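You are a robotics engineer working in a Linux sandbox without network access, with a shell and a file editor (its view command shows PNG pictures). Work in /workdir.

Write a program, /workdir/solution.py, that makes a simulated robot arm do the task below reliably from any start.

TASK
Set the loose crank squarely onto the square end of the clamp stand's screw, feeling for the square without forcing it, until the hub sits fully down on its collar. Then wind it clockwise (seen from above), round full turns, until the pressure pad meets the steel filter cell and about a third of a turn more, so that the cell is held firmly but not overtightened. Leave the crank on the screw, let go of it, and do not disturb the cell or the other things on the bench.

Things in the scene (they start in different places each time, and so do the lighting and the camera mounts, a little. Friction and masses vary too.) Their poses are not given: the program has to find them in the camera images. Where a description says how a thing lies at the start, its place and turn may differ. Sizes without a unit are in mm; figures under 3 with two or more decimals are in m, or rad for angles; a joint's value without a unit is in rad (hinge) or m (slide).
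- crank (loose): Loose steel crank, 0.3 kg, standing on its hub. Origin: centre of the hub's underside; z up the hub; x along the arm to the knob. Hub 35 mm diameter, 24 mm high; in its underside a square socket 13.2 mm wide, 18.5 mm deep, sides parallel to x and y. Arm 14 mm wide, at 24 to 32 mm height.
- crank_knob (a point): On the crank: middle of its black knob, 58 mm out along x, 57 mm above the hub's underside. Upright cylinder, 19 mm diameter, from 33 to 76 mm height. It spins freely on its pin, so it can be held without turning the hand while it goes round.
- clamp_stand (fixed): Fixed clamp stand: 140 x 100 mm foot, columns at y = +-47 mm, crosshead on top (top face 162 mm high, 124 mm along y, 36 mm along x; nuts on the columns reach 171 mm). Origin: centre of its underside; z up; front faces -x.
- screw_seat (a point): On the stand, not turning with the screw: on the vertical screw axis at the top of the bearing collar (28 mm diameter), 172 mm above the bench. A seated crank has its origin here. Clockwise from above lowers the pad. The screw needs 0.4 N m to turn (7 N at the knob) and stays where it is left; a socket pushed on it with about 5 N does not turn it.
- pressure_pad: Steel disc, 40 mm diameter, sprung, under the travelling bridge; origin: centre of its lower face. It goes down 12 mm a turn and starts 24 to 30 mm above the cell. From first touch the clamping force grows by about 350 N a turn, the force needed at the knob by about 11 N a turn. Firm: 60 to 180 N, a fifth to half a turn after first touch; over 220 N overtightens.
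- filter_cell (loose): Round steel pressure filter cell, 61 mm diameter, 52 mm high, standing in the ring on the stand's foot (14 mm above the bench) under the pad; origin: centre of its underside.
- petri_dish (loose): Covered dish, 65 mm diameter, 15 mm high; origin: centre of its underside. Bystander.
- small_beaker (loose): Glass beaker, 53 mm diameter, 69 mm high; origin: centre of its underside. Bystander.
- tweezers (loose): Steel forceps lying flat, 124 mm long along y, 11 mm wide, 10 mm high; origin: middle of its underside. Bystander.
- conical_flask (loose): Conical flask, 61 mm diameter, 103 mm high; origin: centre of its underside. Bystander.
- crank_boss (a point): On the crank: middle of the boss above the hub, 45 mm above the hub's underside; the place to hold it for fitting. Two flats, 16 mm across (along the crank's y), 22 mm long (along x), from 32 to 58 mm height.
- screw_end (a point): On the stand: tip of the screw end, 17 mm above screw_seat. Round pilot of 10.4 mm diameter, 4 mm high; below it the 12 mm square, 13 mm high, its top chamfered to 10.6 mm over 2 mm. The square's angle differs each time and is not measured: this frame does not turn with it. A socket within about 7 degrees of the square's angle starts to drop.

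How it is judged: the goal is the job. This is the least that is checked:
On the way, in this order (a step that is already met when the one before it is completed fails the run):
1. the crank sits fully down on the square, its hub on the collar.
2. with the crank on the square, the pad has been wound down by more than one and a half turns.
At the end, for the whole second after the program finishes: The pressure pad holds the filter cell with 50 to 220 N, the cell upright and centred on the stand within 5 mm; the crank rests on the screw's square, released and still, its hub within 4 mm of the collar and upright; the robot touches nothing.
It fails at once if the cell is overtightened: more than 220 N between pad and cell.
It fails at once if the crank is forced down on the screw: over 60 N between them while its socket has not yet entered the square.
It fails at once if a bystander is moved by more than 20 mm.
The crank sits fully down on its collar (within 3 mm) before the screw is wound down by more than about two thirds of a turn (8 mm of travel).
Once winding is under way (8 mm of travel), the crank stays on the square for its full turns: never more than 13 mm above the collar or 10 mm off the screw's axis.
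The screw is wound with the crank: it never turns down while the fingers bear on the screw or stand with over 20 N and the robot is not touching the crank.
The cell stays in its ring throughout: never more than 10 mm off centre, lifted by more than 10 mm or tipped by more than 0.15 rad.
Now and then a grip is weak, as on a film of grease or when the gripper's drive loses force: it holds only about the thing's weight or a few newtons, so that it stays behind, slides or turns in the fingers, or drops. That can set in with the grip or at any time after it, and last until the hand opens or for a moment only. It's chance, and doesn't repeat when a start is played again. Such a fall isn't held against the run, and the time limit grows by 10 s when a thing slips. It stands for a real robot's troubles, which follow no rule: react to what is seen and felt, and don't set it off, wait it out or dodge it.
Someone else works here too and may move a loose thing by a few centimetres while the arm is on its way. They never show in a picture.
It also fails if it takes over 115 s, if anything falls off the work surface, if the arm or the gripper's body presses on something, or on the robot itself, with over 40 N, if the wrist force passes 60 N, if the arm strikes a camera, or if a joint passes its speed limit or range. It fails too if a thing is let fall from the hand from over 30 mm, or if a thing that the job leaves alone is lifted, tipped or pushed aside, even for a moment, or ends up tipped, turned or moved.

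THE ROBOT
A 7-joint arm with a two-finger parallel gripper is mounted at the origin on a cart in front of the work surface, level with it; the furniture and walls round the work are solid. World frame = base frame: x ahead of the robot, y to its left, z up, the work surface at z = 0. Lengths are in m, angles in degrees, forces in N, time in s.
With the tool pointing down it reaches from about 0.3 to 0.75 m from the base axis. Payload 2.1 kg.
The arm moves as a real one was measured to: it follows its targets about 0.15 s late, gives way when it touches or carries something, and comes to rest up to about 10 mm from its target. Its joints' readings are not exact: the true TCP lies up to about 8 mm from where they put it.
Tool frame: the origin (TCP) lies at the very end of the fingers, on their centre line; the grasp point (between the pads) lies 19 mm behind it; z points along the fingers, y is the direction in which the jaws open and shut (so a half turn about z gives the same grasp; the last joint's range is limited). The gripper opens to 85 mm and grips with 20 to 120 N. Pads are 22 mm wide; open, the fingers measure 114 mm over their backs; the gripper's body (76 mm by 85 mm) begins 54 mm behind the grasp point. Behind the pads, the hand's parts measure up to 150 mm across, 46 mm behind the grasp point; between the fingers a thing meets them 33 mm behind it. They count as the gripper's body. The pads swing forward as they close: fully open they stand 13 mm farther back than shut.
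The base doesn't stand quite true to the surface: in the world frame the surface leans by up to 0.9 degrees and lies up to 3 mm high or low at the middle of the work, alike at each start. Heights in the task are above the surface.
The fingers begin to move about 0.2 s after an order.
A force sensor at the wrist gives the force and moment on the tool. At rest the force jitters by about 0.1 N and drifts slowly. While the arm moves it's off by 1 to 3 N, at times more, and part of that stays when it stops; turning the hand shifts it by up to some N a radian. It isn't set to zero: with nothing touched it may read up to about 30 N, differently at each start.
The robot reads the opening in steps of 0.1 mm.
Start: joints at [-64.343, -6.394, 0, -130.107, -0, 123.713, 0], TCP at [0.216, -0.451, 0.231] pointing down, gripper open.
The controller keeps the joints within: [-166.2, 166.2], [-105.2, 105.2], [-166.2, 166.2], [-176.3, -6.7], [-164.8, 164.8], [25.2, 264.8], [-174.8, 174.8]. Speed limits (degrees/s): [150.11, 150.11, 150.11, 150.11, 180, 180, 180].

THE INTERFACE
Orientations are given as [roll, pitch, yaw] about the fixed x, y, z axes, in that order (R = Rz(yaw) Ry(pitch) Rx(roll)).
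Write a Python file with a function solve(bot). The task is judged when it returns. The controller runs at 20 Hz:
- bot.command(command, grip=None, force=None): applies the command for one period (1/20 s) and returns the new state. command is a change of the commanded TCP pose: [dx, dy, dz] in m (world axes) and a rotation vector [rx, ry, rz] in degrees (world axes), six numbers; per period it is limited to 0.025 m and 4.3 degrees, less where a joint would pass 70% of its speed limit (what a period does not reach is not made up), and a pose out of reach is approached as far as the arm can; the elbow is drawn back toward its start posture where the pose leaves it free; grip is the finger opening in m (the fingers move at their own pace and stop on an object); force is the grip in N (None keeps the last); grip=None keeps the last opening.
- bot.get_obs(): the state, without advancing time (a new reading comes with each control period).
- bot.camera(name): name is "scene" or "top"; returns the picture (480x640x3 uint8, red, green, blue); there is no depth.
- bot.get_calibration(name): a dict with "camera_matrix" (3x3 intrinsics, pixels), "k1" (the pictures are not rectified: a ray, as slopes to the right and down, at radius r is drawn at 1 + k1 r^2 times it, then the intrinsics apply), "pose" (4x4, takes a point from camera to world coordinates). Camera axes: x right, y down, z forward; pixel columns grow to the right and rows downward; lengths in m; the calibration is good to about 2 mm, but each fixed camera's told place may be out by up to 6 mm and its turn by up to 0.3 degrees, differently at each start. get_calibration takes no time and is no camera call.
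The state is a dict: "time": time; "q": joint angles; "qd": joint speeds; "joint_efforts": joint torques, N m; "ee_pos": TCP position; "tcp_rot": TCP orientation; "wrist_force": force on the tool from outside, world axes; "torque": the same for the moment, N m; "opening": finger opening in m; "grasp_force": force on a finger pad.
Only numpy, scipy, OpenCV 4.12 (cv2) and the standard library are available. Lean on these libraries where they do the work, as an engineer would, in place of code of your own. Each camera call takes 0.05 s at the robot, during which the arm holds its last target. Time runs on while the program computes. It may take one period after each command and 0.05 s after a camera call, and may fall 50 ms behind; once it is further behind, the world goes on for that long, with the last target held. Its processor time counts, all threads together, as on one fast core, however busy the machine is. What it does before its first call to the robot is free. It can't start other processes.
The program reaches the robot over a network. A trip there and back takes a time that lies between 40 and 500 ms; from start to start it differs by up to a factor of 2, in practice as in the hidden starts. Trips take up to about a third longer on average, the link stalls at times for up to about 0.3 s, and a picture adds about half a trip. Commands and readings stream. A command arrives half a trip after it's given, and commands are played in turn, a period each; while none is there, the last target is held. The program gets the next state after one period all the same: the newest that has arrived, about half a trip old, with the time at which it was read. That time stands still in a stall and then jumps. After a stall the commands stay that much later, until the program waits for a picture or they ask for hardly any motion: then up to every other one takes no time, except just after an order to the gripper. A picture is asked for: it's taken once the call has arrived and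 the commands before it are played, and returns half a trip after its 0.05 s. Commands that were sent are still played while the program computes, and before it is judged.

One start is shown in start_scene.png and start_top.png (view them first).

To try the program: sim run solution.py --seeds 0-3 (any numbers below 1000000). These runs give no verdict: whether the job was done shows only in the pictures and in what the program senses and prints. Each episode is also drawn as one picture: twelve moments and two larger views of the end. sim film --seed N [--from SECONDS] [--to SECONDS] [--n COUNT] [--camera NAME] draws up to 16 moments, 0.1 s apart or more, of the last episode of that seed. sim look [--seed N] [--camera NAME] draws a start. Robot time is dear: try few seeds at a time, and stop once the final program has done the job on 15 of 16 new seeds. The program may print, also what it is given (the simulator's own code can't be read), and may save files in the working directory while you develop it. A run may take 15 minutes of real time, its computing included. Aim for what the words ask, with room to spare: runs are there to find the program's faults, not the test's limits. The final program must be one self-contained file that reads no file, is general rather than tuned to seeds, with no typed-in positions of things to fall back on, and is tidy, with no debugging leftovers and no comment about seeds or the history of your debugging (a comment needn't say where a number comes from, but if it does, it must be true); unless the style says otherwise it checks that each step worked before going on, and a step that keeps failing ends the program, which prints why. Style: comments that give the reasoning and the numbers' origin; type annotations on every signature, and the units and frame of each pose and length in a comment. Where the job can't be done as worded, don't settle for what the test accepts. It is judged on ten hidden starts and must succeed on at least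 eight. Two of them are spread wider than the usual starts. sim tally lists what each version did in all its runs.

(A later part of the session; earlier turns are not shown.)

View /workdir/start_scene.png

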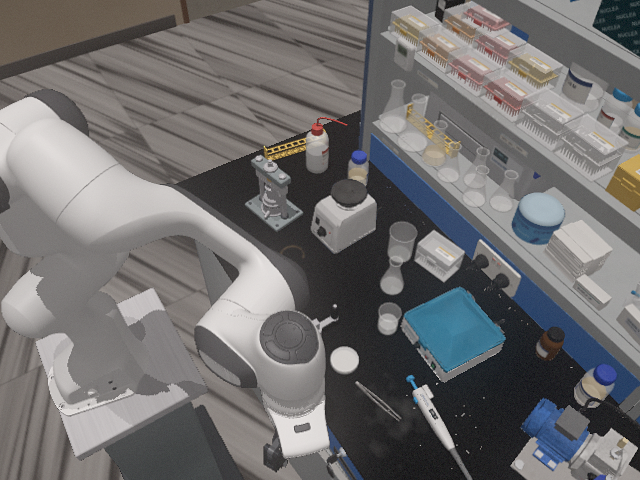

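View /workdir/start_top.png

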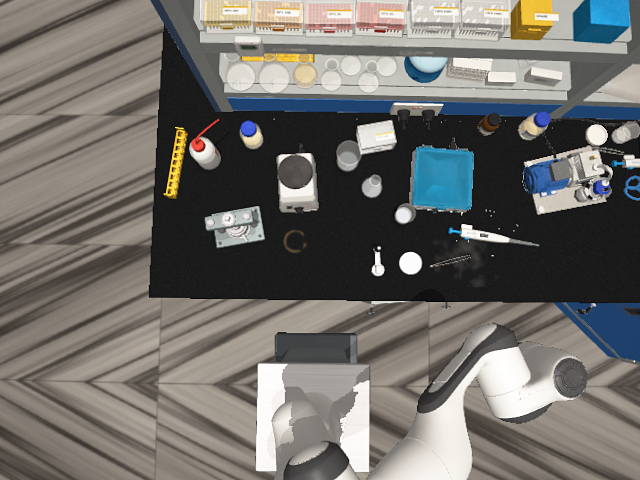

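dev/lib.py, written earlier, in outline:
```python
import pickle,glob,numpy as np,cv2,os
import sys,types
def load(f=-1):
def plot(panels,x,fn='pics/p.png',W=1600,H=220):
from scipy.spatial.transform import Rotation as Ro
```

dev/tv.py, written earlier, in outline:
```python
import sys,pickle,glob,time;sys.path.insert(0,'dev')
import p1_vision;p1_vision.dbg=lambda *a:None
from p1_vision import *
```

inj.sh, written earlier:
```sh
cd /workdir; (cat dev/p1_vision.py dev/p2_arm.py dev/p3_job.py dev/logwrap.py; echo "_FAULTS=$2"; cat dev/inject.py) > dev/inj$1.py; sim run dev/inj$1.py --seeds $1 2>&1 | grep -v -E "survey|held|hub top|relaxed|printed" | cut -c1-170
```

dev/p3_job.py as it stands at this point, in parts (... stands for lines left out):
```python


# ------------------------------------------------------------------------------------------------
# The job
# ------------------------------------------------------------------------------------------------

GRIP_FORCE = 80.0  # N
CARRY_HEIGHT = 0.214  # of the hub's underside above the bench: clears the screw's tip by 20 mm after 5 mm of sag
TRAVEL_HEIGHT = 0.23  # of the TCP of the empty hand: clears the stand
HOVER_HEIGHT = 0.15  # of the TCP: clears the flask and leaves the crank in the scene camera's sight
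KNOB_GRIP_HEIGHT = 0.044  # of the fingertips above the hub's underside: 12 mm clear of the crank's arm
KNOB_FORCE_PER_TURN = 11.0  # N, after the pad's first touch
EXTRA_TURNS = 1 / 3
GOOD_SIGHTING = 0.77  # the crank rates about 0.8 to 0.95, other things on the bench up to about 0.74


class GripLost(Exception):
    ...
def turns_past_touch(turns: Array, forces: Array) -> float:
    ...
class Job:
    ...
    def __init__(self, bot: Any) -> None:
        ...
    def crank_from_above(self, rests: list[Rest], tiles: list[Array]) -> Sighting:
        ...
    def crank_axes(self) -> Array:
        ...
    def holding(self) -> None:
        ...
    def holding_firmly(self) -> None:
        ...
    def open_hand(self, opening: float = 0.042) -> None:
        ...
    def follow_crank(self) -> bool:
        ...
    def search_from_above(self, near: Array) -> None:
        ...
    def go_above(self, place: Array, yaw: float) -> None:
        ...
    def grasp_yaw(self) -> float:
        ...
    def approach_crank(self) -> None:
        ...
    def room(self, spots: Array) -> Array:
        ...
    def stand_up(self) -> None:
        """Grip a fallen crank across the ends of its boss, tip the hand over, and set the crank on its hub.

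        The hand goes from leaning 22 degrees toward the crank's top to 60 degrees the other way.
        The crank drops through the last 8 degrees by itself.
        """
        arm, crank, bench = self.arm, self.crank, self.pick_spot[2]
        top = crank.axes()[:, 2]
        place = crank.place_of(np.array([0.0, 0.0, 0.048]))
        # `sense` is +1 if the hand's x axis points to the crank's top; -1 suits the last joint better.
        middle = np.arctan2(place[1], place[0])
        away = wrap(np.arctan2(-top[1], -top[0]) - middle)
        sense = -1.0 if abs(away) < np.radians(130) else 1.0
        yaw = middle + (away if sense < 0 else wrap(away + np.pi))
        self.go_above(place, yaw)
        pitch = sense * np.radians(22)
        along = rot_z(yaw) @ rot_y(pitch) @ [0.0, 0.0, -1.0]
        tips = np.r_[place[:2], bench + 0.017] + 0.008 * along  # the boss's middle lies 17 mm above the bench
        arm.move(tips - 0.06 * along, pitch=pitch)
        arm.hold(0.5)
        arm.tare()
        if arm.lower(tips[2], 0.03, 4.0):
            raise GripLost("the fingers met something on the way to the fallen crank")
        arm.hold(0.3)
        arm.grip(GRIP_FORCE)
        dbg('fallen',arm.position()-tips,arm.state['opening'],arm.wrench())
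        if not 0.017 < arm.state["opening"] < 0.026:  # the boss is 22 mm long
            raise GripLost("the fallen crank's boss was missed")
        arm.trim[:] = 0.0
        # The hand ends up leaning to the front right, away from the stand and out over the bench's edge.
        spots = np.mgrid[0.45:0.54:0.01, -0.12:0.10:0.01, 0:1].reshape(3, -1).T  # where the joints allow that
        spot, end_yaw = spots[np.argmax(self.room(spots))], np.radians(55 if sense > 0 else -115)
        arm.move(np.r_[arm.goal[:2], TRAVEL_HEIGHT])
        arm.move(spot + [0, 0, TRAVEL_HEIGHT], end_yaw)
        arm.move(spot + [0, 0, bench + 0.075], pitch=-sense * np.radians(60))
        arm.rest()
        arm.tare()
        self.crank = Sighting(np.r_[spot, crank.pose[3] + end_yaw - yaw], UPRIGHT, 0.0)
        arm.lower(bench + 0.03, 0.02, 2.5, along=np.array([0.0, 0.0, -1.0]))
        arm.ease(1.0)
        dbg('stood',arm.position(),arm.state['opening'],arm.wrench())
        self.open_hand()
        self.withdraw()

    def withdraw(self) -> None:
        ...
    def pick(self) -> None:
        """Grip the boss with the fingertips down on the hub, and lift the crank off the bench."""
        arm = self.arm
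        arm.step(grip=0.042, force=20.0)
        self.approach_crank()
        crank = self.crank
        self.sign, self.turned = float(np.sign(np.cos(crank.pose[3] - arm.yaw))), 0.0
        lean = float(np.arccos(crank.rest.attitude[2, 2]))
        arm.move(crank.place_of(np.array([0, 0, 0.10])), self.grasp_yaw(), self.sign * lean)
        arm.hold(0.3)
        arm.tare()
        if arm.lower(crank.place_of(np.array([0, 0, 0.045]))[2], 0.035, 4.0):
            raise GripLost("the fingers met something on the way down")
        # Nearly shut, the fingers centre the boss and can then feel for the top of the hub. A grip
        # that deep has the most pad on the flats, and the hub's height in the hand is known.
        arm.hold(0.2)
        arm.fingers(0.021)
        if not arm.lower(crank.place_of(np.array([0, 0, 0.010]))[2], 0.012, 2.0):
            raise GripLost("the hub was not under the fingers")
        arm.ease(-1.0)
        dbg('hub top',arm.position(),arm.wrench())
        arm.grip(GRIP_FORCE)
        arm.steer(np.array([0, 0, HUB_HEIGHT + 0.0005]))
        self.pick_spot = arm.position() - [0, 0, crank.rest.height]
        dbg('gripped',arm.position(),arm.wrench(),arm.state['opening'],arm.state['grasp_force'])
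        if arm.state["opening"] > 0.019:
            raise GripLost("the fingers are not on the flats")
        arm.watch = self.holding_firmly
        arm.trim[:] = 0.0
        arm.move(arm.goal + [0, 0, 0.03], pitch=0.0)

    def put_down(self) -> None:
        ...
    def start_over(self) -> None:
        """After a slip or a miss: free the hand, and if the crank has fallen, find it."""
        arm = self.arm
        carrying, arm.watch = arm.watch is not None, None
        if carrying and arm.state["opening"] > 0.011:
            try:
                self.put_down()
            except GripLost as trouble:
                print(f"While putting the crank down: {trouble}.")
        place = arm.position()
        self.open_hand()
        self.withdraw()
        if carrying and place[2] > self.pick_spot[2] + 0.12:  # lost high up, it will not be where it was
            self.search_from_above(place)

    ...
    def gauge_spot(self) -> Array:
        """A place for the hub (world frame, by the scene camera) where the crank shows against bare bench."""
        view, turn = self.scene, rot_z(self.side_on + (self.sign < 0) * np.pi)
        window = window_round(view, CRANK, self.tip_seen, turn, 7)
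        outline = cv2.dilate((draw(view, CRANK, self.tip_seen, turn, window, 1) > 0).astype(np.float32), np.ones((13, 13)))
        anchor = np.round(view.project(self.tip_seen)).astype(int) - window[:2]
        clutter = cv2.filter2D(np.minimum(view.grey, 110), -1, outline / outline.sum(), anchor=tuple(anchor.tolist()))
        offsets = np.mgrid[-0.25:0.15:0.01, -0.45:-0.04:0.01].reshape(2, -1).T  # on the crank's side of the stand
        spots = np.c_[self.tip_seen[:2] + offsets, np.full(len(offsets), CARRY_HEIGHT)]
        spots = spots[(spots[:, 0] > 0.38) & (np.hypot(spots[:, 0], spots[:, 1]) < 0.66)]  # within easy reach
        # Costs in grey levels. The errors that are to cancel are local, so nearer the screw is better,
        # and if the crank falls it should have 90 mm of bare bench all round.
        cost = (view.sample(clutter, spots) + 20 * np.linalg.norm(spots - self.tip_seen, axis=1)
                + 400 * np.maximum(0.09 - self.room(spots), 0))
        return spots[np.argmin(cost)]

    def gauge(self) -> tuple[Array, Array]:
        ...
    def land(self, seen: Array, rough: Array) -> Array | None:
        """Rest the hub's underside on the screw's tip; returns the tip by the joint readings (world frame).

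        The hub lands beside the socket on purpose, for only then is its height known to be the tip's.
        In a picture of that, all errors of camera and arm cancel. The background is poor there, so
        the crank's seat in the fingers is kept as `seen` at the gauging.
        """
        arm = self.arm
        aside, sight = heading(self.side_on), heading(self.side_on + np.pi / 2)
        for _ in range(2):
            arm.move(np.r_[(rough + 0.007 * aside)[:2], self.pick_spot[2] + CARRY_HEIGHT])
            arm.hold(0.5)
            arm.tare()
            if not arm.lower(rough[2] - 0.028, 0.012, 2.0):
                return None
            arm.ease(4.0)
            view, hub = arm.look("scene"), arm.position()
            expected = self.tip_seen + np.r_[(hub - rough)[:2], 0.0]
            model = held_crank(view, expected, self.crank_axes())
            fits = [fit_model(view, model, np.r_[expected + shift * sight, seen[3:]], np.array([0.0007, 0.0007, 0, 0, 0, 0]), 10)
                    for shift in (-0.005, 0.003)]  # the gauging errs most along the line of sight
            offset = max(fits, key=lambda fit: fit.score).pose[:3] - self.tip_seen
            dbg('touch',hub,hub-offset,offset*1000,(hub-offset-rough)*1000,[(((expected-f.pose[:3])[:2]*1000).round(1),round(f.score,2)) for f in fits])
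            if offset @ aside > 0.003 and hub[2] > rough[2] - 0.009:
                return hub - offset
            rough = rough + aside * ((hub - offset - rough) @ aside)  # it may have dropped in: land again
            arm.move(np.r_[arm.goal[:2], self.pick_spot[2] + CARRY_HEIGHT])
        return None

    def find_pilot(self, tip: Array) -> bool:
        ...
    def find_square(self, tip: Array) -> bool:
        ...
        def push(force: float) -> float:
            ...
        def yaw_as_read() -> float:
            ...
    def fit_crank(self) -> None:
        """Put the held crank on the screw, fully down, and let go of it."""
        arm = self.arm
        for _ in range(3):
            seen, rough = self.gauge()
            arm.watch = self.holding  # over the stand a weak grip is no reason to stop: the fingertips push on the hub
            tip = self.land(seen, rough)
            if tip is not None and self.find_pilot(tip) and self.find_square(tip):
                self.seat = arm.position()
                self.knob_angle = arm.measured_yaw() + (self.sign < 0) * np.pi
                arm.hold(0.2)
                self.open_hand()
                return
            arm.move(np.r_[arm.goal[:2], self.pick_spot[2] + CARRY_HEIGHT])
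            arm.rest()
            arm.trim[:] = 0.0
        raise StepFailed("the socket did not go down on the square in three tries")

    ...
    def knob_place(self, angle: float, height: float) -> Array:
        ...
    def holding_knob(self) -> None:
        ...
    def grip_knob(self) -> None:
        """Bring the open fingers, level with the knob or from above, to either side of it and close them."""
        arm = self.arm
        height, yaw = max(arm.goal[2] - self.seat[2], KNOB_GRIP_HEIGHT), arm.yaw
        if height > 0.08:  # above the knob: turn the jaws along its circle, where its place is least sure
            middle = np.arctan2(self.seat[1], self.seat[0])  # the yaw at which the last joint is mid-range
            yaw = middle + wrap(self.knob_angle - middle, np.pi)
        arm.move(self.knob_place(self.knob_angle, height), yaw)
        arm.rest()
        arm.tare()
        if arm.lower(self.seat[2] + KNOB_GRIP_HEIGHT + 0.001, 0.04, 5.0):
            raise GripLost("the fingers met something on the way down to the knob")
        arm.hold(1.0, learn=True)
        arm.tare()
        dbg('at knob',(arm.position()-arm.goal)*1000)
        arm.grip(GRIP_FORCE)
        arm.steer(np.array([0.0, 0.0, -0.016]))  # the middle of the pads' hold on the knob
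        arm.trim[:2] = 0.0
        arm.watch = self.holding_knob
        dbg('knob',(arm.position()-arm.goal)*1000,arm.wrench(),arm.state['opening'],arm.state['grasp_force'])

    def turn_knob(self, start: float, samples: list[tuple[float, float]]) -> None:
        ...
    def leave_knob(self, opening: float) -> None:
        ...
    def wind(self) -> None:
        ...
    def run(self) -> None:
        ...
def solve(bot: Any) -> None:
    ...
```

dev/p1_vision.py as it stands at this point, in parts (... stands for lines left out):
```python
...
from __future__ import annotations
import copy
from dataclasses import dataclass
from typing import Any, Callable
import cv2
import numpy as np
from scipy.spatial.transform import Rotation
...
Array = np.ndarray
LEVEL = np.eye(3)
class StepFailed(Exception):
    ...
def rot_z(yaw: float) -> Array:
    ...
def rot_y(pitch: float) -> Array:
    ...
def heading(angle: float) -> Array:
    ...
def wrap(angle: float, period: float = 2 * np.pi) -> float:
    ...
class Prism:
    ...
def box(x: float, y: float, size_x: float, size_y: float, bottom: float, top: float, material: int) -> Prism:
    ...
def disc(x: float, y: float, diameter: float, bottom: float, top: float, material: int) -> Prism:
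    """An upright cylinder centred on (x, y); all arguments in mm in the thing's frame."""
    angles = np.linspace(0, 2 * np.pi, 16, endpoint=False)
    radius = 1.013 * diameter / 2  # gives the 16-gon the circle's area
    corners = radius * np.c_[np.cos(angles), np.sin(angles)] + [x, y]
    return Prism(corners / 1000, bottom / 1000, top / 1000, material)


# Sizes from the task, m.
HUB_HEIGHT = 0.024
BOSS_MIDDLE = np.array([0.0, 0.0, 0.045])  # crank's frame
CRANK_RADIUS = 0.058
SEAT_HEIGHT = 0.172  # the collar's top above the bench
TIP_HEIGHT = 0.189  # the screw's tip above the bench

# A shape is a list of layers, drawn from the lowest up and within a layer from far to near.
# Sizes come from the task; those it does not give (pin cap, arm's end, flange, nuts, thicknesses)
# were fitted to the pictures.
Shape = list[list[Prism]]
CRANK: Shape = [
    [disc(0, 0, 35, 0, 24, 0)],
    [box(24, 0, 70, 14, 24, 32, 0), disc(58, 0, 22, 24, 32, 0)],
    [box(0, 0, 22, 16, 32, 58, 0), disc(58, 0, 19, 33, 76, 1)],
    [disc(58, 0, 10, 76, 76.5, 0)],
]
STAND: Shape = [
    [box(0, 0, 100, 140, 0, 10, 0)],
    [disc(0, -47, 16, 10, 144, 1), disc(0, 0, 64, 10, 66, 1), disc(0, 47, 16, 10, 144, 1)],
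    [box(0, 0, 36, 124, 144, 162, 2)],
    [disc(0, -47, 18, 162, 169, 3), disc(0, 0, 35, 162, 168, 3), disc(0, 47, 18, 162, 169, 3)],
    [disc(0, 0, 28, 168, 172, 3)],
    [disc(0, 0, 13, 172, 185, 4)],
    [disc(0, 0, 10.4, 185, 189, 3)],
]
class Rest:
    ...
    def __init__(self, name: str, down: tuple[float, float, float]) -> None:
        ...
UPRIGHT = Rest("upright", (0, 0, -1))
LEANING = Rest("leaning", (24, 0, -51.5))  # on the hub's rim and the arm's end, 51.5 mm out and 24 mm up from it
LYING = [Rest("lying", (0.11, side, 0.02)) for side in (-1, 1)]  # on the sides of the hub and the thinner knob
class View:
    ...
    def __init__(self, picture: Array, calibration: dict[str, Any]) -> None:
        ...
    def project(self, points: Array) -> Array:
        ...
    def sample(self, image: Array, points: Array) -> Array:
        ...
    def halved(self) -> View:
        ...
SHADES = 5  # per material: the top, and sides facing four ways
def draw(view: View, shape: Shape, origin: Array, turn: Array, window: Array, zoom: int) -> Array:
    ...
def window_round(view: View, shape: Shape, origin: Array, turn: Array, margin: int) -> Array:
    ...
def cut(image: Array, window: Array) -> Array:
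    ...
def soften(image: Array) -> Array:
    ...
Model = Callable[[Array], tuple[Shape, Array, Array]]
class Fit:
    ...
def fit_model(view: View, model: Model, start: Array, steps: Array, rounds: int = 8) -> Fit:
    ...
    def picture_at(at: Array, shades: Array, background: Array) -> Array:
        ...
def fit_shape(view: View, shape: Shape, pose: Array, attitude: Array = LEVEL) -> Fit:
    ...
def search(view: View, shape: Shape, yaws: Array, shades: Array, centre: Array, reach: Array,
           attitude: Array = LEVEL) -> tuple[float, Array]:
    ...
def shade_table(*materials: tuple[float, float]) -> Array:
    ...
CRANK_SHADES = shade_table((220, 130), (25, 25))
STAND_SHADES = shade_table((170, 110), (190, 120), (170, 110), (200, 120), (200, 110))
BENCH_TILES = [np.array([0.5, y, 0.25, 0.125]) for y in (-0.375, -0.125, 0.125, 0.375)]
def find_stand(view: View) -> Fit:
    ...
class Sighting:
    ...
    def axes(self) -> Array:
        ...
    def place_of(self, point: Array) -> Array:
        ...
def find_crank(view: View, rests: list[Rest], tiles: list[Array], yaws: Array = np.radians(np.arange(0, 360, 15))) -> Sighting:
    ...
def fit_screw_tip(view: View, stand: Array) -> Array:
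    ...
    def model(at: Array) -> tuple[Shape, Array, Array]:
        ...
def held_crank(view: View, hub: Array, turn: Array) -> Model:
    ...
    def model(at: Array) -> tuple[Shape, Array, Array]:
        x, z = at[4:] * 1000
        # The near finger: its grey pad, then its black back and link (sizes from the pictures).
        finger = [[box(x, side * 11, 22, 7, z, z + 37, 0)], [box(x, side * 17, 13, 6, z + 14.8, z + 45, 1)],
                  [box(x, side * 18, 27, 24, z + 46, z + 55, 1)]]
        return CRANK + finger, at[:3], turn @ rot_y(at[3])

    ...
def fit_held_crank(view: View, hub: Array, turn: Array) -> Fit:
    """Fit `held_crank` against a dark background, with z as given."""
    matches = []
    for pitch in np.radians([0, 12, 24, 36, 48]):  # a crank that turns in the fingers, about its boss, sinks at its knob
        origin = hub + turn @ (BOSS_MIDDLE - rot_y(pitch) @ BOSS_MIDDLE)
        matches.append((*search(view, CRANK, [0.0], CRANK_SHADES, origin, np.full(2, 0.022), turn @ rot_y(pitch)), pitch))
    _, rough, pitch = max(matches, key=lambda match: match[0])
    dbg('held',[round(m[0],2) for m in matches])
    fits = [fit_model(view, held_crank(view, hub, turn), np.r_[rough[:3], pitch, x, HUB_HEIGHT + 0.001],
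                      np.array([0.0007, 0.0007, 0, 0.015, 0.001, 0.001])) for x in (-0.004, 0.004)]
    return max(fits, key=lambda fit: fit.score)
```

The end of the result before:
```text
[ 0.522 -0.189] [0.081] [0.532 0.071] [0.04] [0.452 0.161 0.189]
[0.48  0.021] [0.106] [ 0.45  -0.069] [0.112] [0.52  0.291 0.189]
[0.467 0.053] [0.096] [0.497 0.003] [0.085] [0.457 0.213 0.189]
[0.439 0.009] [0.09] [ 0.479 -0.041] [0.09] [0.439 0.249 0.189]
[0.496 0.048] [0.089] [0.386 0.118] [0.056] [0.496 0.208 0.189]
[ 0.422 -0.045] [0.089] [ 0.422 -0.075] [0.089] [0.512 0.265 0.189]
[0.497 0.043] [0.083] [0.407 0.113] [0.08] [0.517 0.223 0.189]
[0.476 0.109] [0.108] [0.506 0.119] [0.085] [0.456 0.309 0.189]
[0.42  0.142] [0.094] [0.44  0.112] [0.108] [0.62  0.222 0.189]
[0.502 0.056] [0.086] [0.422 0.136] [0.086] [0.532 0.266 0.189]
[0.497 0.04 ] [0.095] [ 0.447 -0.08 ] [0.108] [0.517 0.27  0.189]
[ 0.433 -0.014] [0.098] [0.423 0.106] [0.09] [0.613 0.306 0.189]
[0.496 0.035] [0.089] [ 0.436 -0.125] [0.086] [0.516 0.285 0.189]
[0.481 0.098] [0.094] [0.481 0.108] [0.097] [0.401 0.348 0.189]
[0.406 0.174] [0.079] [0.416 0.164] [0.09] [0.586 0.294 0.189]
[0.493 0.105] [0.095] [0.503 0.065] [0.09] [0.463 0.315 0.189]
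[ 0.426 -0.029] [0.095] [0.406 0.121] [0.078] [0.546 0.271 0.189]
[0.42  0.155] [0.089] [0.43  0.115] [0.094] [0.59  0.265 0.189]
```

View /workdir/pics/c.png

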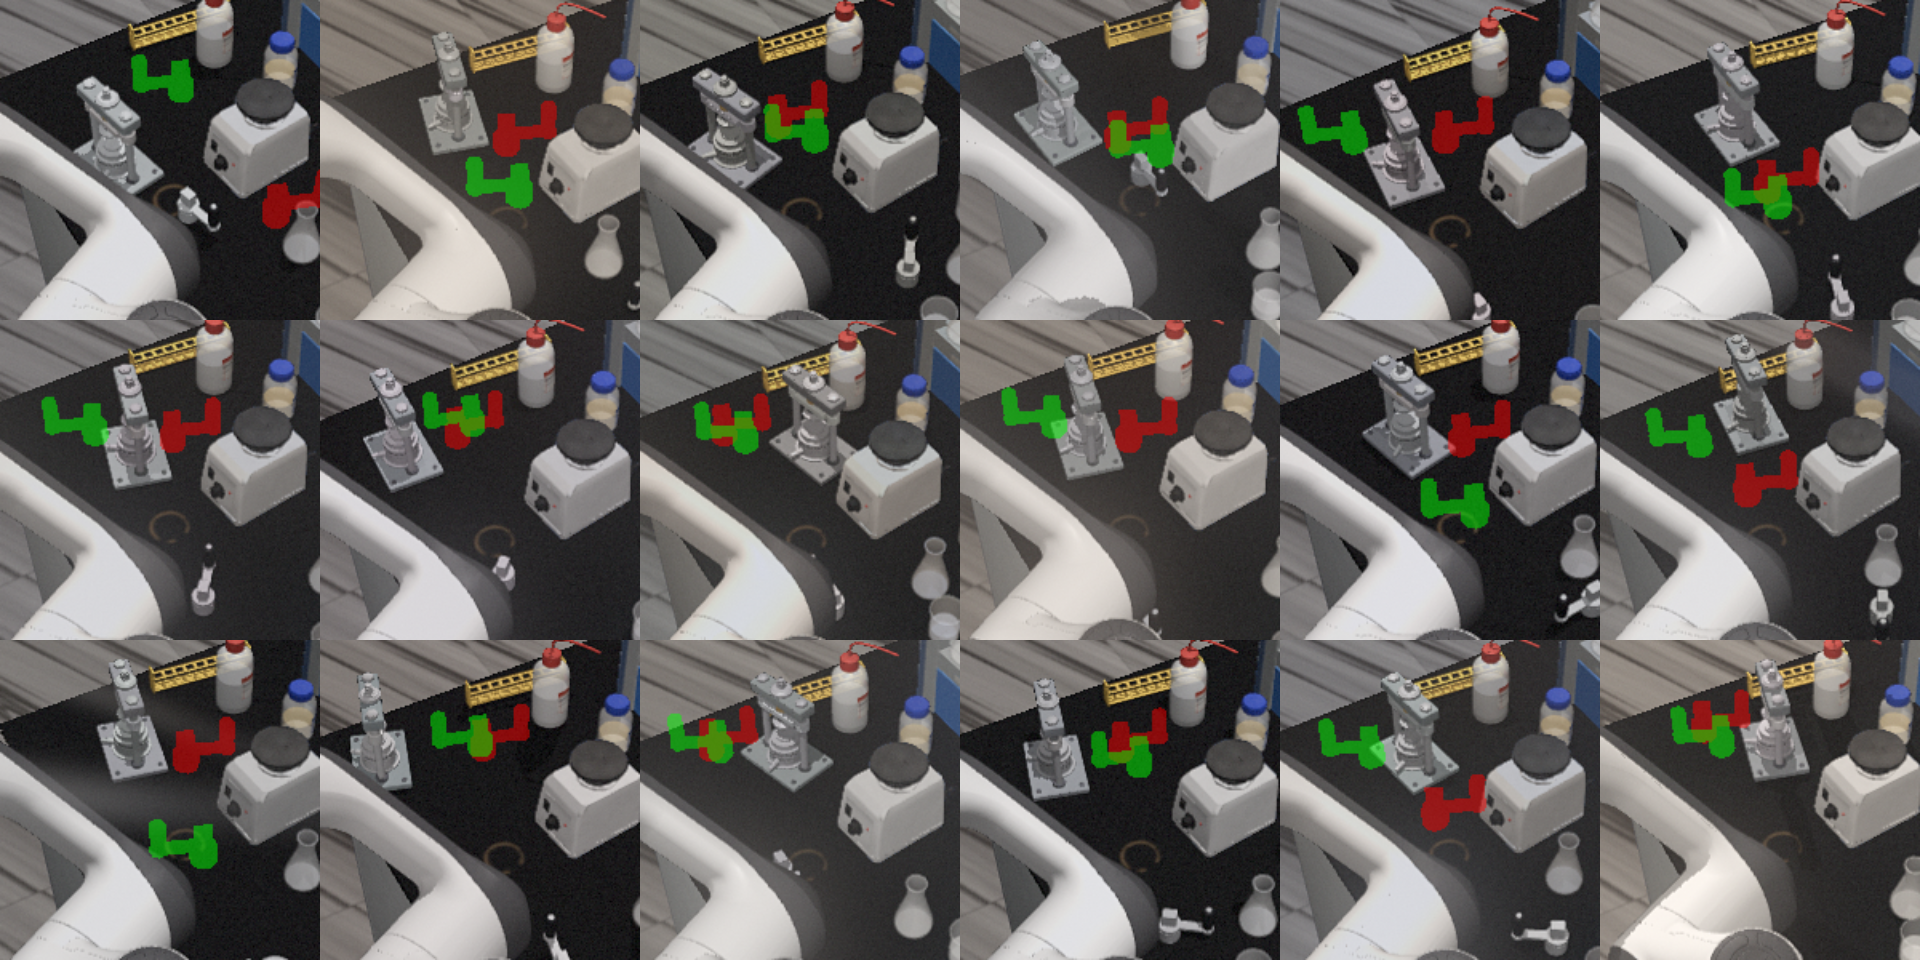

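```bash
cd /workdir; sed -i 's/for shift in (-0.005, 0.003)\]/for shift in (-0.009, -0.003, 0.003)]/' dev/p3_job.py; bash dev/inj.sh 22 "[('gauge',1)]" | grep -v " 0.[56][0-9]* 0.[0-9]*$"; bash dev/inj.sh 24 "[('gripped',60)]"| grep -v " 0.[56][0-9]* 0.[0-9]*$"
```

```text
seed 22: ran (28.98 s, 5.88 s of it while the program computed)
  peaks (forces smoothed over 0.04 s; joint_speed as a share of its limit): {'wrist_N': 7.19, 'joint_speed': 0.29}
    3.4   sight [ 0.5468 -0.1804  0.      2.5186] upright 0.94 0.94
    7.5   sight [ 0.5407 -0.1779  0.      2.5055] upright 0.88 0.89
    13.5 gripped [ 0.5454 -0.1776  0.0123] [ 0.349   0.8917  2.0866  0.2766 -0.0636 -0.0041] 0.014364 80.1502307379269
    18.1 gauge Fit(pose=array([0.4063, 0.1176, 0.2091, 0.0007, 0.0074, 0.0246]), score=0.8813583799042295) [0.4077 0.121  0.2214] [-0.0187 -0.0831 -2.6353 -0.0483 -0.0716
    INJECT gauge
    Fitting: it has left the fingers; starting over.
    19.4 LOST it has left the fingers
    25.0   sight [0.6368 0.0547 0.0181 5.9176] lying 0.7 0.83
    25.8   sight [0.6341 0.0517 0.0181 0.5434] lying 0.7 0.83
    Stopped: the crank was not found on the bench.
    /workdir/data/r235740_316.pkl
seed 22 drawn, picture: /workdir/pics/film_36_22.png
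1 run
seed 24: ran (61.57 s, 4.14 s of it while the program computed)
  peaks (forces smoothed over 0.04 s; joint_speed as a share of its limit): {'wrist_N': 8.5, 'joint_speed': 0.54}; upsets: ['crank was moved 35 mm at 5.4 s']
    3.4   sight [ 0.5173 -0.068   0.      5.5114] upright 0.96 0.95
    7.5   sight [ 0.4851 -0.0924  0.      5.5237] upright 0.89 0.86
    8.9   sight [ 0.485  -0.0925  0.      5.5255] upright 0.92 0.88
    14.7 gripped [ 0.4869 -0.0848  0.011 ] [ 0.0178  1.0874  1.1447  0.1061  0.0692 -0.008 ] 0.014098000000000001 78.72896805656922
    INJECT gripped
    18.8 gauge Fit(pose=array([ 0.4874,  0.1015,  0.2095,  0.0594, -0.0055,  0.0125]), score=0.2912185016582406) [0.4818 0.0917 0.2206] [ 0.0185  0.3926 -0.6892  0.0104  
    Fitting: the crank sits badly in the fingers; starting over.
    18.8 LOST the crank sits badly in the fingers
    While putting the crank down: it has left the fingers.
    24.0   sight [0.4336 0.178  0.0181 0.6172] lying 0.83 0.87
    24.1   sight [0.4692 0.1328 0.0181 3.7692] lying 0.75 0.7
    24.2   sight [0.4691 0.1328 0.0181 3.7682] lying 0.75 0.69
    24.3   sight [0.6292 0.0619 0.0181 6.0196] lying 0.71 0.76
    24.8   sight [0.469  0.133  0.0181 0.6456] lying 0.91 0.96
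    33.6 fallen [0.0049 0.0002 0.0028] -0.0 [-0.3561 -0.0173  2.8451  0.0368  0.1832 -0.0106]
    Fitting: the fallen crank's boss was missed; starting over.
    33.6 LOST the fallen crank's boss was missed
    41.5 fallen [0.0048 0.0003 0.0025] 0.0 [ 0.2886 -0.0083  2.1413  0.0559  0.0985  0.0011]
    Fitting: the fallen crank's boss was missed; starting over.
    41.5 LOST the fallen crank's boss was missed
    49.2 fallen [ 0.0049 -0.      0.0019] 0.000133 [-0.1256  0.0857  1.7293  0.0818  0.0984  0.0192]
    Fitting: the fallen crank's boss was missed; starting over.
    49.2 LOST the fallen crank's boss was missed
    57.4 fallen [ 0.0049 -0.0017  0.0012] 0.0 [ 0.5156 -0.389   0.2373  0.0889  0.176  -0.0115]
    Fitting: the fallen crank's boss was missed; starting over.
    57.4 LOST the fallen crank's boss was missed
    Stopped: the crank could not be picked up and carried in five tries.
    /workdir/data/r235860_148.pkl
seed 24 drawn, picture: /workdir/pics/film_37_24.png
1 run
```

```bash
cd /workdir; sim film --seed 24 --from 29 --to 34 --n 4; python3 - <<'E'
import sys;sys.path.insert(0,'dev')
from lib import *
from tv import *
a=load('data/r235740_316.pkl');b=load('data/r235860_148.pkl');ims=[]
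for d in(a,b):
    p=[p for p in d['pics'] if p[0]=='top'][-1];ims.append(cv2.resize(p[3][160:360,170:370,::-1],(600,600),interpolation=cv2.INTER_CUBIC))
v=View(p[3],b['cal']['top']);ps=np.array([0.469,0.133,0.0181,0.6456]);ims.append(overlay(v,CRANK,np.r_[ps[:3],0],rot_z(ps[3])@LYING[1].attitude,size=600))
cv2.imwrite('pics/c.png',np.hstack(ims))
k=[k for k,x in b['notes'] if x[0]=='fallen'][0];print(b['ee_pos'][k-40:k:4],b['wrist_force'][k-40:k:4],b['opening'][k-20:k],b['tcp_rot'][k])
E
ls -t pics | head -3
```

View /workdir/pics/c.png

```text
picture: /workdir/pics/part_0_24.png
[[0.436 0.165 0.044]
 [0.438 0.163 0.038]
 [0.44  0.162 0.033]
 [0.442 0.16  0.027]
 [0.444 0.161 0.024]
 [0.444 0.161 0.024]
 [0.445 0.162 0.024]
 [0.446 0.161 0.024]
 [0.445 0.161 0.023]
 [0.446 0.161 0.023]] [[-1.786 -1.615  3.302]
 [-1.653 -1.596  2.655]
 [-1.843 -1.513  2.898]
 [-1.942 -1.911  3.006]
 [-2.373 -1.19   5.311]
 [-2.866 -1.274  5.904]
 [-1.671 -0.451  4.404]
 [-1.616 -0.881  4.126]
 [-2.368 -1.129  4.456]
 [-2.587 -0.811  4.903]] [ 0.042  0.042  0.042  0.038  0.031  0.024  0.018  0.01   0.003  0.     0.    -0.    -0.    -0.    -0.    -0.    -0.    -0.    -0.    -0.   ] [-179.443  -22.527  -52.676]
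c.png
part_0_24.png
film_37_24.png
```

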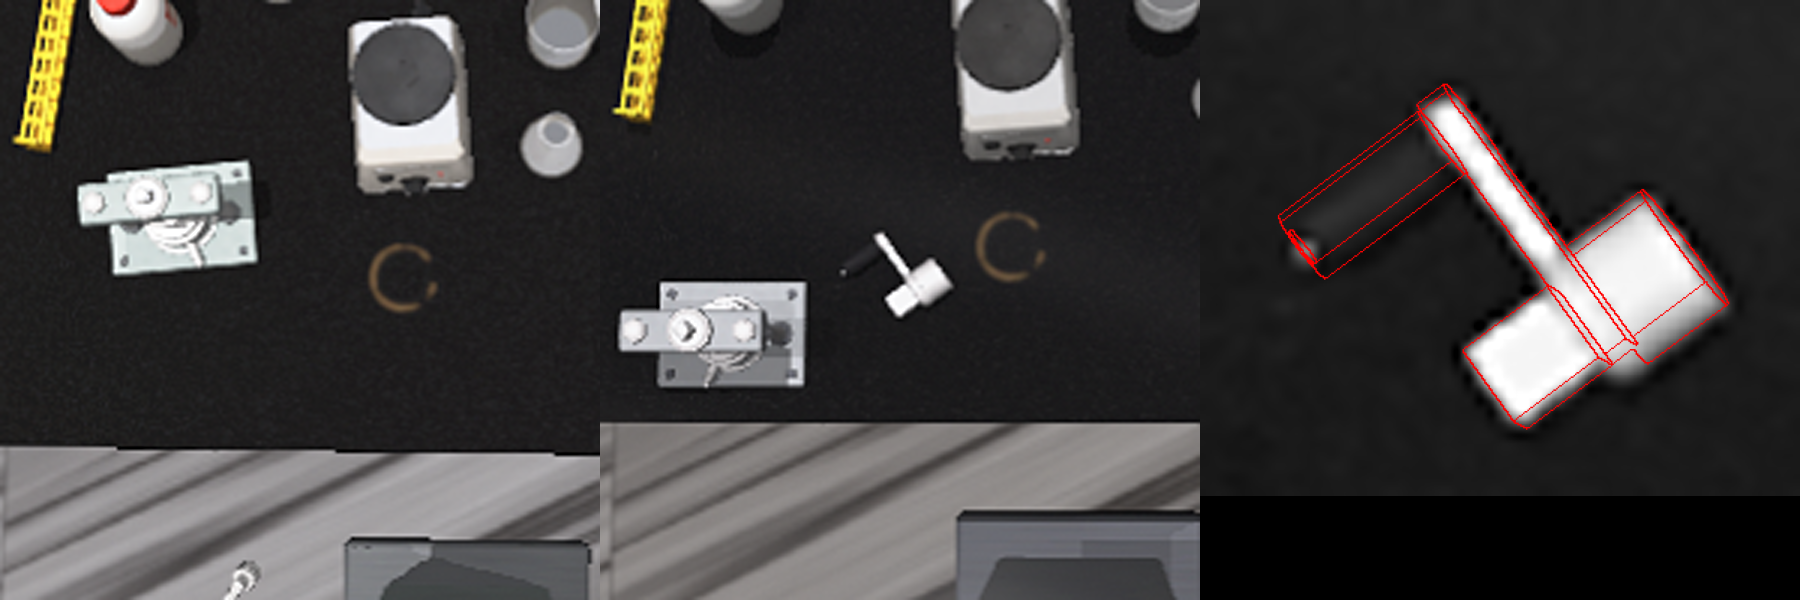

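View /workdir/pics/part_0_24.png

View /workdir/pics/film_37_24.png

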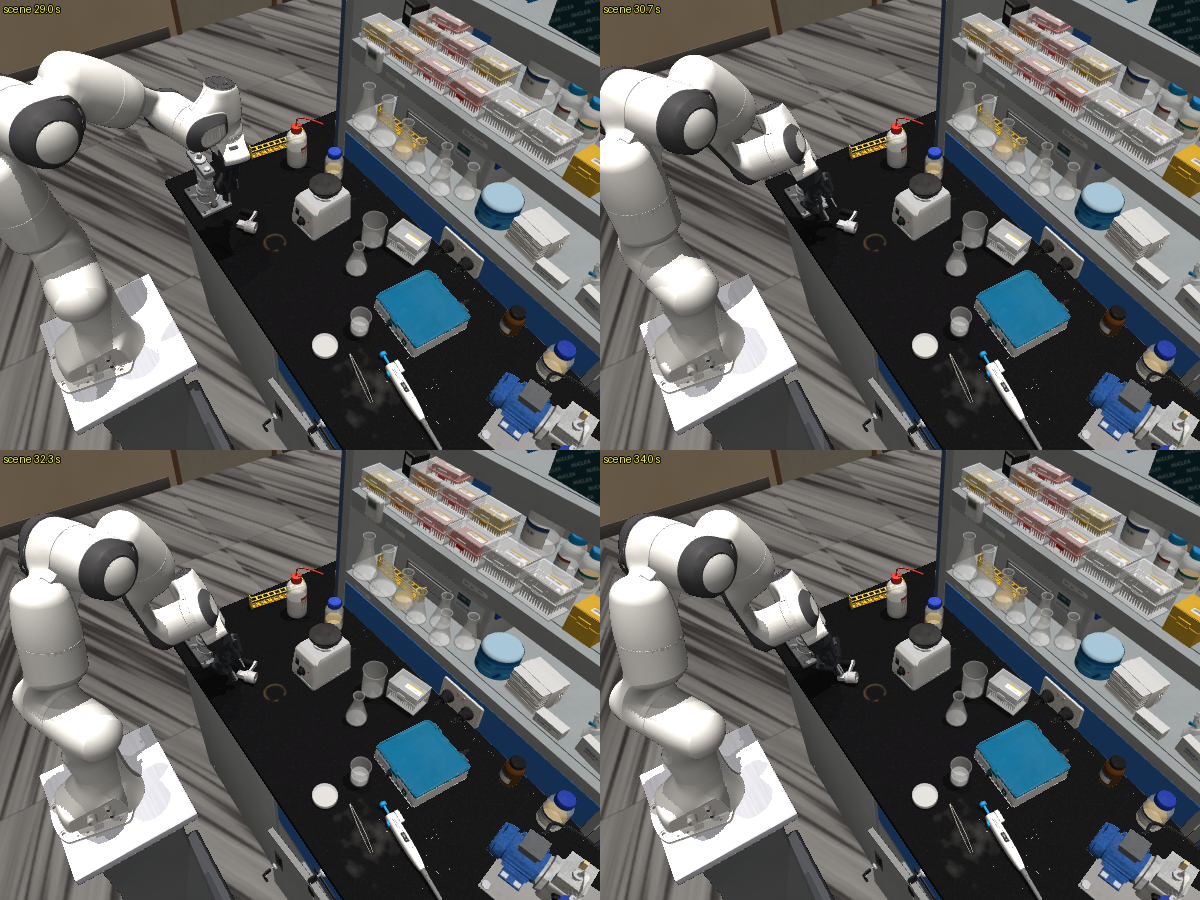

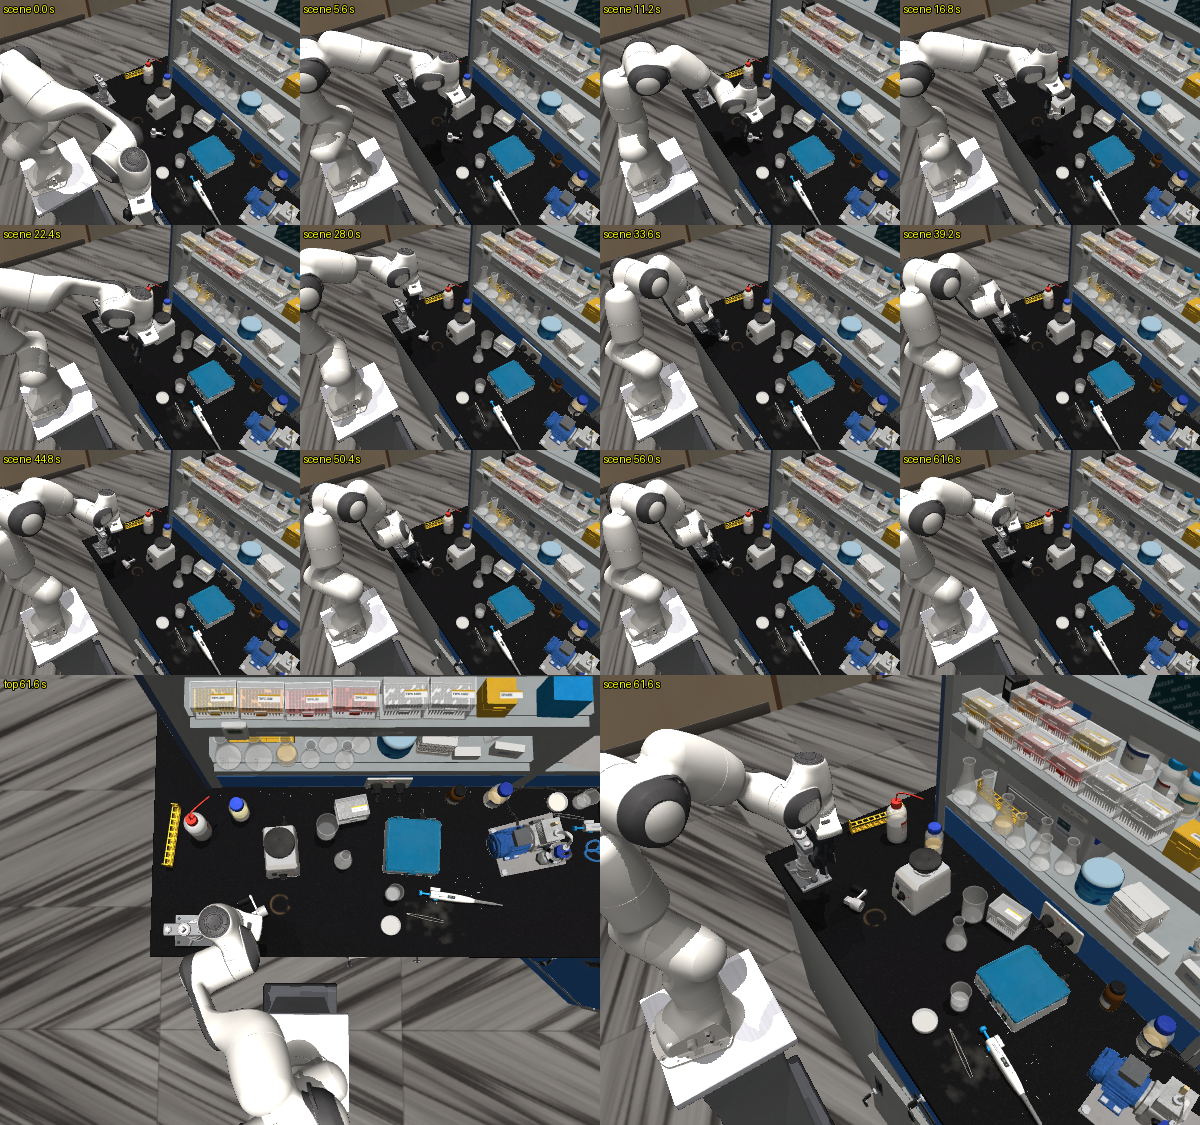

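```bash
cd /workdir; sim film --seed 24 --from 33.3 --to 33.5 --n 1; python3 - <<'E'
import sys;sys.path.insert(0,'dev')
from lib import *
from tv import *
b=load('data/r235860_148.pkl');print([a for k,a in b['notes'] if a[0]=='survey'][0][1].pose,[a for k,a in b['notes'] if a[0]=='survey'][0][2].pose)
f=sorted(glob.glob('pics/part*'),key=os.path.getmtime)[-1];im=cv2.imread(f);print(im.shape);im=cv2.resize(im[:450,:600] if im.shape[1]==1200 else im,(640,480))
v=View(im,b['cal']['scene']);print(v.project(np.array([[.445,.161,.014],[.469,.133,.018]])))
cv2.imwrite('pics/c.png',cv2.resize(cv2.convertScaleAbs(im[160:280,190:310],alpha=2),(840,840),interpolation=cv2.INTER_CUBIC))
E
```

View /workdir/pics/c.png

```text
picture: /workdir/pics/part_1_24.png
[0.409 0.333 0.    0.007] [0.408 0.316 0.    0.009]
(450, 1200, 3)
[[256.059 235.132]
 [269.023 237.17 ]]
```

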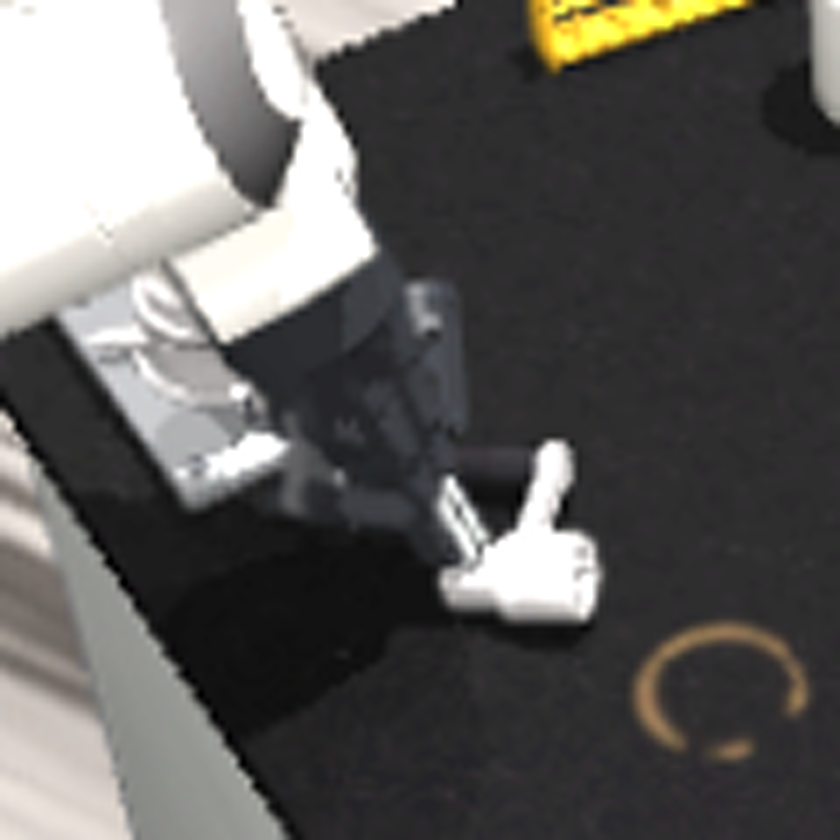

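```bash
cd /workdir; python3 - <<'E'
import sys;sys.path.insert(0,'dev')
from lib import *
from tv import *
def shape(D,h):return [[disc(0,0,35,0,24,0)],[disc(0,0,D,24,h,0),box(29,0,58,14,24,32,0),disc(58,0,22,24,32,0)]]+CRANK[2:]
b=load('data/r235860_148.pkl');p=[p for p in b['pics'] if p[0]=='top'][-1];C=[(View(p[3],b['cal']['top']),np.array([0.469,0.133,0.0181,0.6456]),LYING[1].attitude)]
for f in sorted(glob.glob('data/r234[67]*')):
    d=load(f);p=[p for p in d['pics'] if p[0]=='scene'][1];C.append((View(p[3],d['cal']['scene']),[a for k,a in d['notes'] if a[0]=='  sight' and k>=p[1]][0][1],LEVEL))
for v,ps,A in C:
    print([round(fit_shape(v,s,ps,A).score,3) for s in [CRANK]+[shape(D,32) for D in(20,24,27,30,33,35)]])
E
```

```text
[0.963, 0.951, 0.956, 0.958, 0.963, 0.965, 0.965]
[0.85, 0.854, 0.849, 0.845, 0.846, 0.855, 0.857]
[0.869, 0.871, 0.876, 0.879, 0.887, 0.908, 0.91]
[0.833, 0.834, 0.834, 0.835, 0.846, 0.858, 0.846]
[0.808, 0.808, 0.809, 0.829, 0.8, 0.789, 0.776]
[0.876, 0.876, 0.875, 0.876, 0.881, 0.891, 0.889]
[0.851, 0.849, 0.845, 0.839, 0.845, 0.848, 0.841]
```

```bash
cd /workdir; python3 - <<'E'
s=open('dev/p1_vision.py').read()
s=s.replace("HUB_HEIGHT = 0.024\n","ARM_TOP = 0.032  # above the hub's underside; the arm's round root makes a ledge there, round the boss\n").replace("HUB_HEIGHT","ARM_TOP")
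s=s.replace("[box(24, 0, 70, 14, 24, 32, 0), disc(58, 0, 22, 24, 32, 0)]","[disc(0, 0, 33, 24, 32, 0), box(32, 0, 34, 14, 24, 32, 0), disc(58, 0, 22, 24, 32, 0)]")
s=s.replace("z, z + 37, 0)], [box(x, side * 17, 13, 6, z + 14.8, z + 45, 1)]","z, z + 30, 0)], [box(x, side * 17, 13, 6, z + 6.8, z + 37, 1)]").replace("z + 46, z + 55, 1)","z + 38, z + 47, 1)")
s=s.replace("(pin cap, arm's end, flange, nuts, thicknesses)\n# were fitted to the pictures.","(pin cap, the arm's round ends, flange, nuts,\n# thicknesses) were matched to the pictures.")
open('dev/p1_vision.py','w').write(s)
s=open('dev/p3_job.py').read()
s=s.replace("HUB_HEIGHT","ARM_TOP")
s=s.replace("CARRY_HEIGHT = 0.214  # of the hub's underside above the bench: clears the screw's tip by 20 mm after 5 mm of sag","CARRY_HEIGHT = 0.212  # of the hub's underside above the bench: clears the screw's tip by 18 mm after 5 mm of sag")
s=s.replace("KNOB_GRIP_HEIGHT = 0.044  # of the fingertips above the hub's underside: 12 mm clear","KNOB_GRIP_HEIGHT = 0.046  # of the fingertips above the hub's underside: 14 mm clear")
s=s.replace("arm.steer(np.array([0.0, 0.0, -0.016]))","arm.steer(np.array([0.0, 0.0, -0.015]))")
s=s.replace("np.array([0, 0, 0.010]))[2], 0.012, 2.0)","np.array([0, 0, 0.018]))[2], 0.012, 2.0)")
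s=s.replace("Grip the boss with the fingertips down on the hub,","Grip the boss with the fingertips down on the ledge round it,")
s=s.replace("can then feel for the top of the hub. A grip\n        # that deep","can then feel for the ledge. A grip\n        # that deep").replace("the hub was not under the fingers","the crank was not under the fingers").replace("the fingertips push on the hub","the fingertips push on the ledge")
s=s.replace("(spots[:, 0] > 0.38) &","(spots[:, 0] > 0.43) &").replace("< 0.66)]  # within easy reach","< 0.66)]  # back from the edge, in reach")
s=s.replace("should have 90 mm of bare","should have 100 mm of bare").replace("np.maximum(0.09 - self.room","np.maximum(0.10 - self.room")
s=s.replace('''        if carrying and place[2] > self.pick_spot[2] + 0.12:  # lost high up, it will not be where it was
''','''        if self.crank.rest in LYING or (carrying and place[2] > 0.13):  # it will not be where it was last seen
''')
s=s.replace("        self.crank = Sighting(np.r_[spot, crank","        self.crank = Sighting(np.r_[spot, crank")
open('dev/p3_job.py','w').write(s)
E
bash dev/inj.sh 24 "[('gripped',60)]"| grep -v " 0.[56][0-9]* 0.[0-9]*$"
```

```text
seed 24: ran (88.38 s, 4.5 s of it while the program computed)
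  peaks (forces smoothed over 0.04 s; joint_speed as a share of its limit): {'wrist_N': 12.64, 'joint_speed': 0.31}; upsets: ['crank was moved 35 mm at 4.4 s']
    2.5   sight [ 0.5171 -0.0678  0.      5.5129] upright 0.96 0.95
    6.5   sight [ 0.4849 -0.0931  0.      5.533 ] upright 0.91 0.89
    8.0   sight [ 0.4844 -0.0931  0.      5.5426] upright 0.95 0.94
    13.9 gripped [ 0.4867 -0.0853  0.003 ] [-0.1071  0.5673  2.2657  0.1861  0.0563  0.002 ] 0.014231 79.01718919714767
    INJECT gripped
    18.1 gauge Fit(pose=array([ 0.4868,  0.1021,  0.2077,  0.0976, -0.0082,  0.0207]), score=0.49552493852969604) [0.4818 0.0916 0.2107] [-0.0157 -0.2981 -1.4654 -0.0003 
    Fitting: the crank sits badly in the fingers; starting over.
    18.1 LOST the crank sits badly in the fingers
    While putting the crank down: it has left the fingers.
    23.2   sight [0.633  0.0657 0.0181 5.9141] lying 0.72 0.81
    24.5   sight [0.4799 0.0886 0.0075 0.2912] leaning 0.8 0.73
    25.1   sight [0.4889 0.0922 0.     0.2679] upright 0.96 0.96
    29.6   sight [0.4876 0.0788 0.     0.2951] upright 0.9 0.85
    35.5 gripped [0.4898 0.0857 0.0014] [ 0.6473 -0.2518 -0.0207 -0.1277 -0.0338  0.0063] 0.014364 78.8084460774553
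    39.4 gauge Fit(pose=array([ 0.4367, -0.0125,  0.206 ,  0.0473, -0.0086,  0.034 ]), score=0.8225428685066744) [ 0.4405 -0.0071  0.2075] [-0.0147  0.4501 -2.7732  0.070
    44.9 touch [0.4263 0.3173 0.1893] [0.4216 0.3278 0.1893] [  4.6992 -10.511    0.    ] [ 2.3443  8.6611 -1.0133] [(array([2.3, 8.7]), 0.77), (array([2.2, 8.5]), 0.77),
    52.4 pilot 137 [-2.0419 -0.6032 -4.2652] [-0.6012 -1.4196  6.469  -0.3668  0.0075 -0.0095]
    56.6 chamfer 52.02161619683718 [-2.3734  0.4272 -5.1051] [ 0.1817 -0.2509  7.8046 -0.0281 -0.0732 -0.0389]
    56.8 square 55.652759530834004 [-3.3463 -0.7235 -8.3528] [ 1.2639  0.3865  3.9134  0.2093 -0.4116 -0.012 ]
    58.7 seated 30 6 [ -2.9227  -0.3902 -17.0104] [-0.9169 -1.1016  8.0994 -0.3596  0.3112 -0.0508]
    62.3 at knob [ 0.4203 -1.5736  0.145 ]
    63.0 knob [-0.3014 -1.1744  0.8374] [ 0.0738 -0.0594  0.1781 -0.055  -0.0283  0.0023] 0.016758000000000002 77.99693942070007
    83.6 wound 2.4175190302561425 0.3188192867039364 11.229488414110431 [0.4187 0.3274 0.1723] 0.7320497202810305 [-0.7789 -2.4937  3.0919 -0.0916  0.1581  0.0459]
    86.8 end [ 0.1364 -0.0284 -0.2077  0.0155  0.0087  0.0043]
    The crank is on the screw and the cell is clamped.
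    /workdir/data/r236403_148.pkl
seed 24 drawn, picture: /workdir/pics/film_38_24.png
1 run
```

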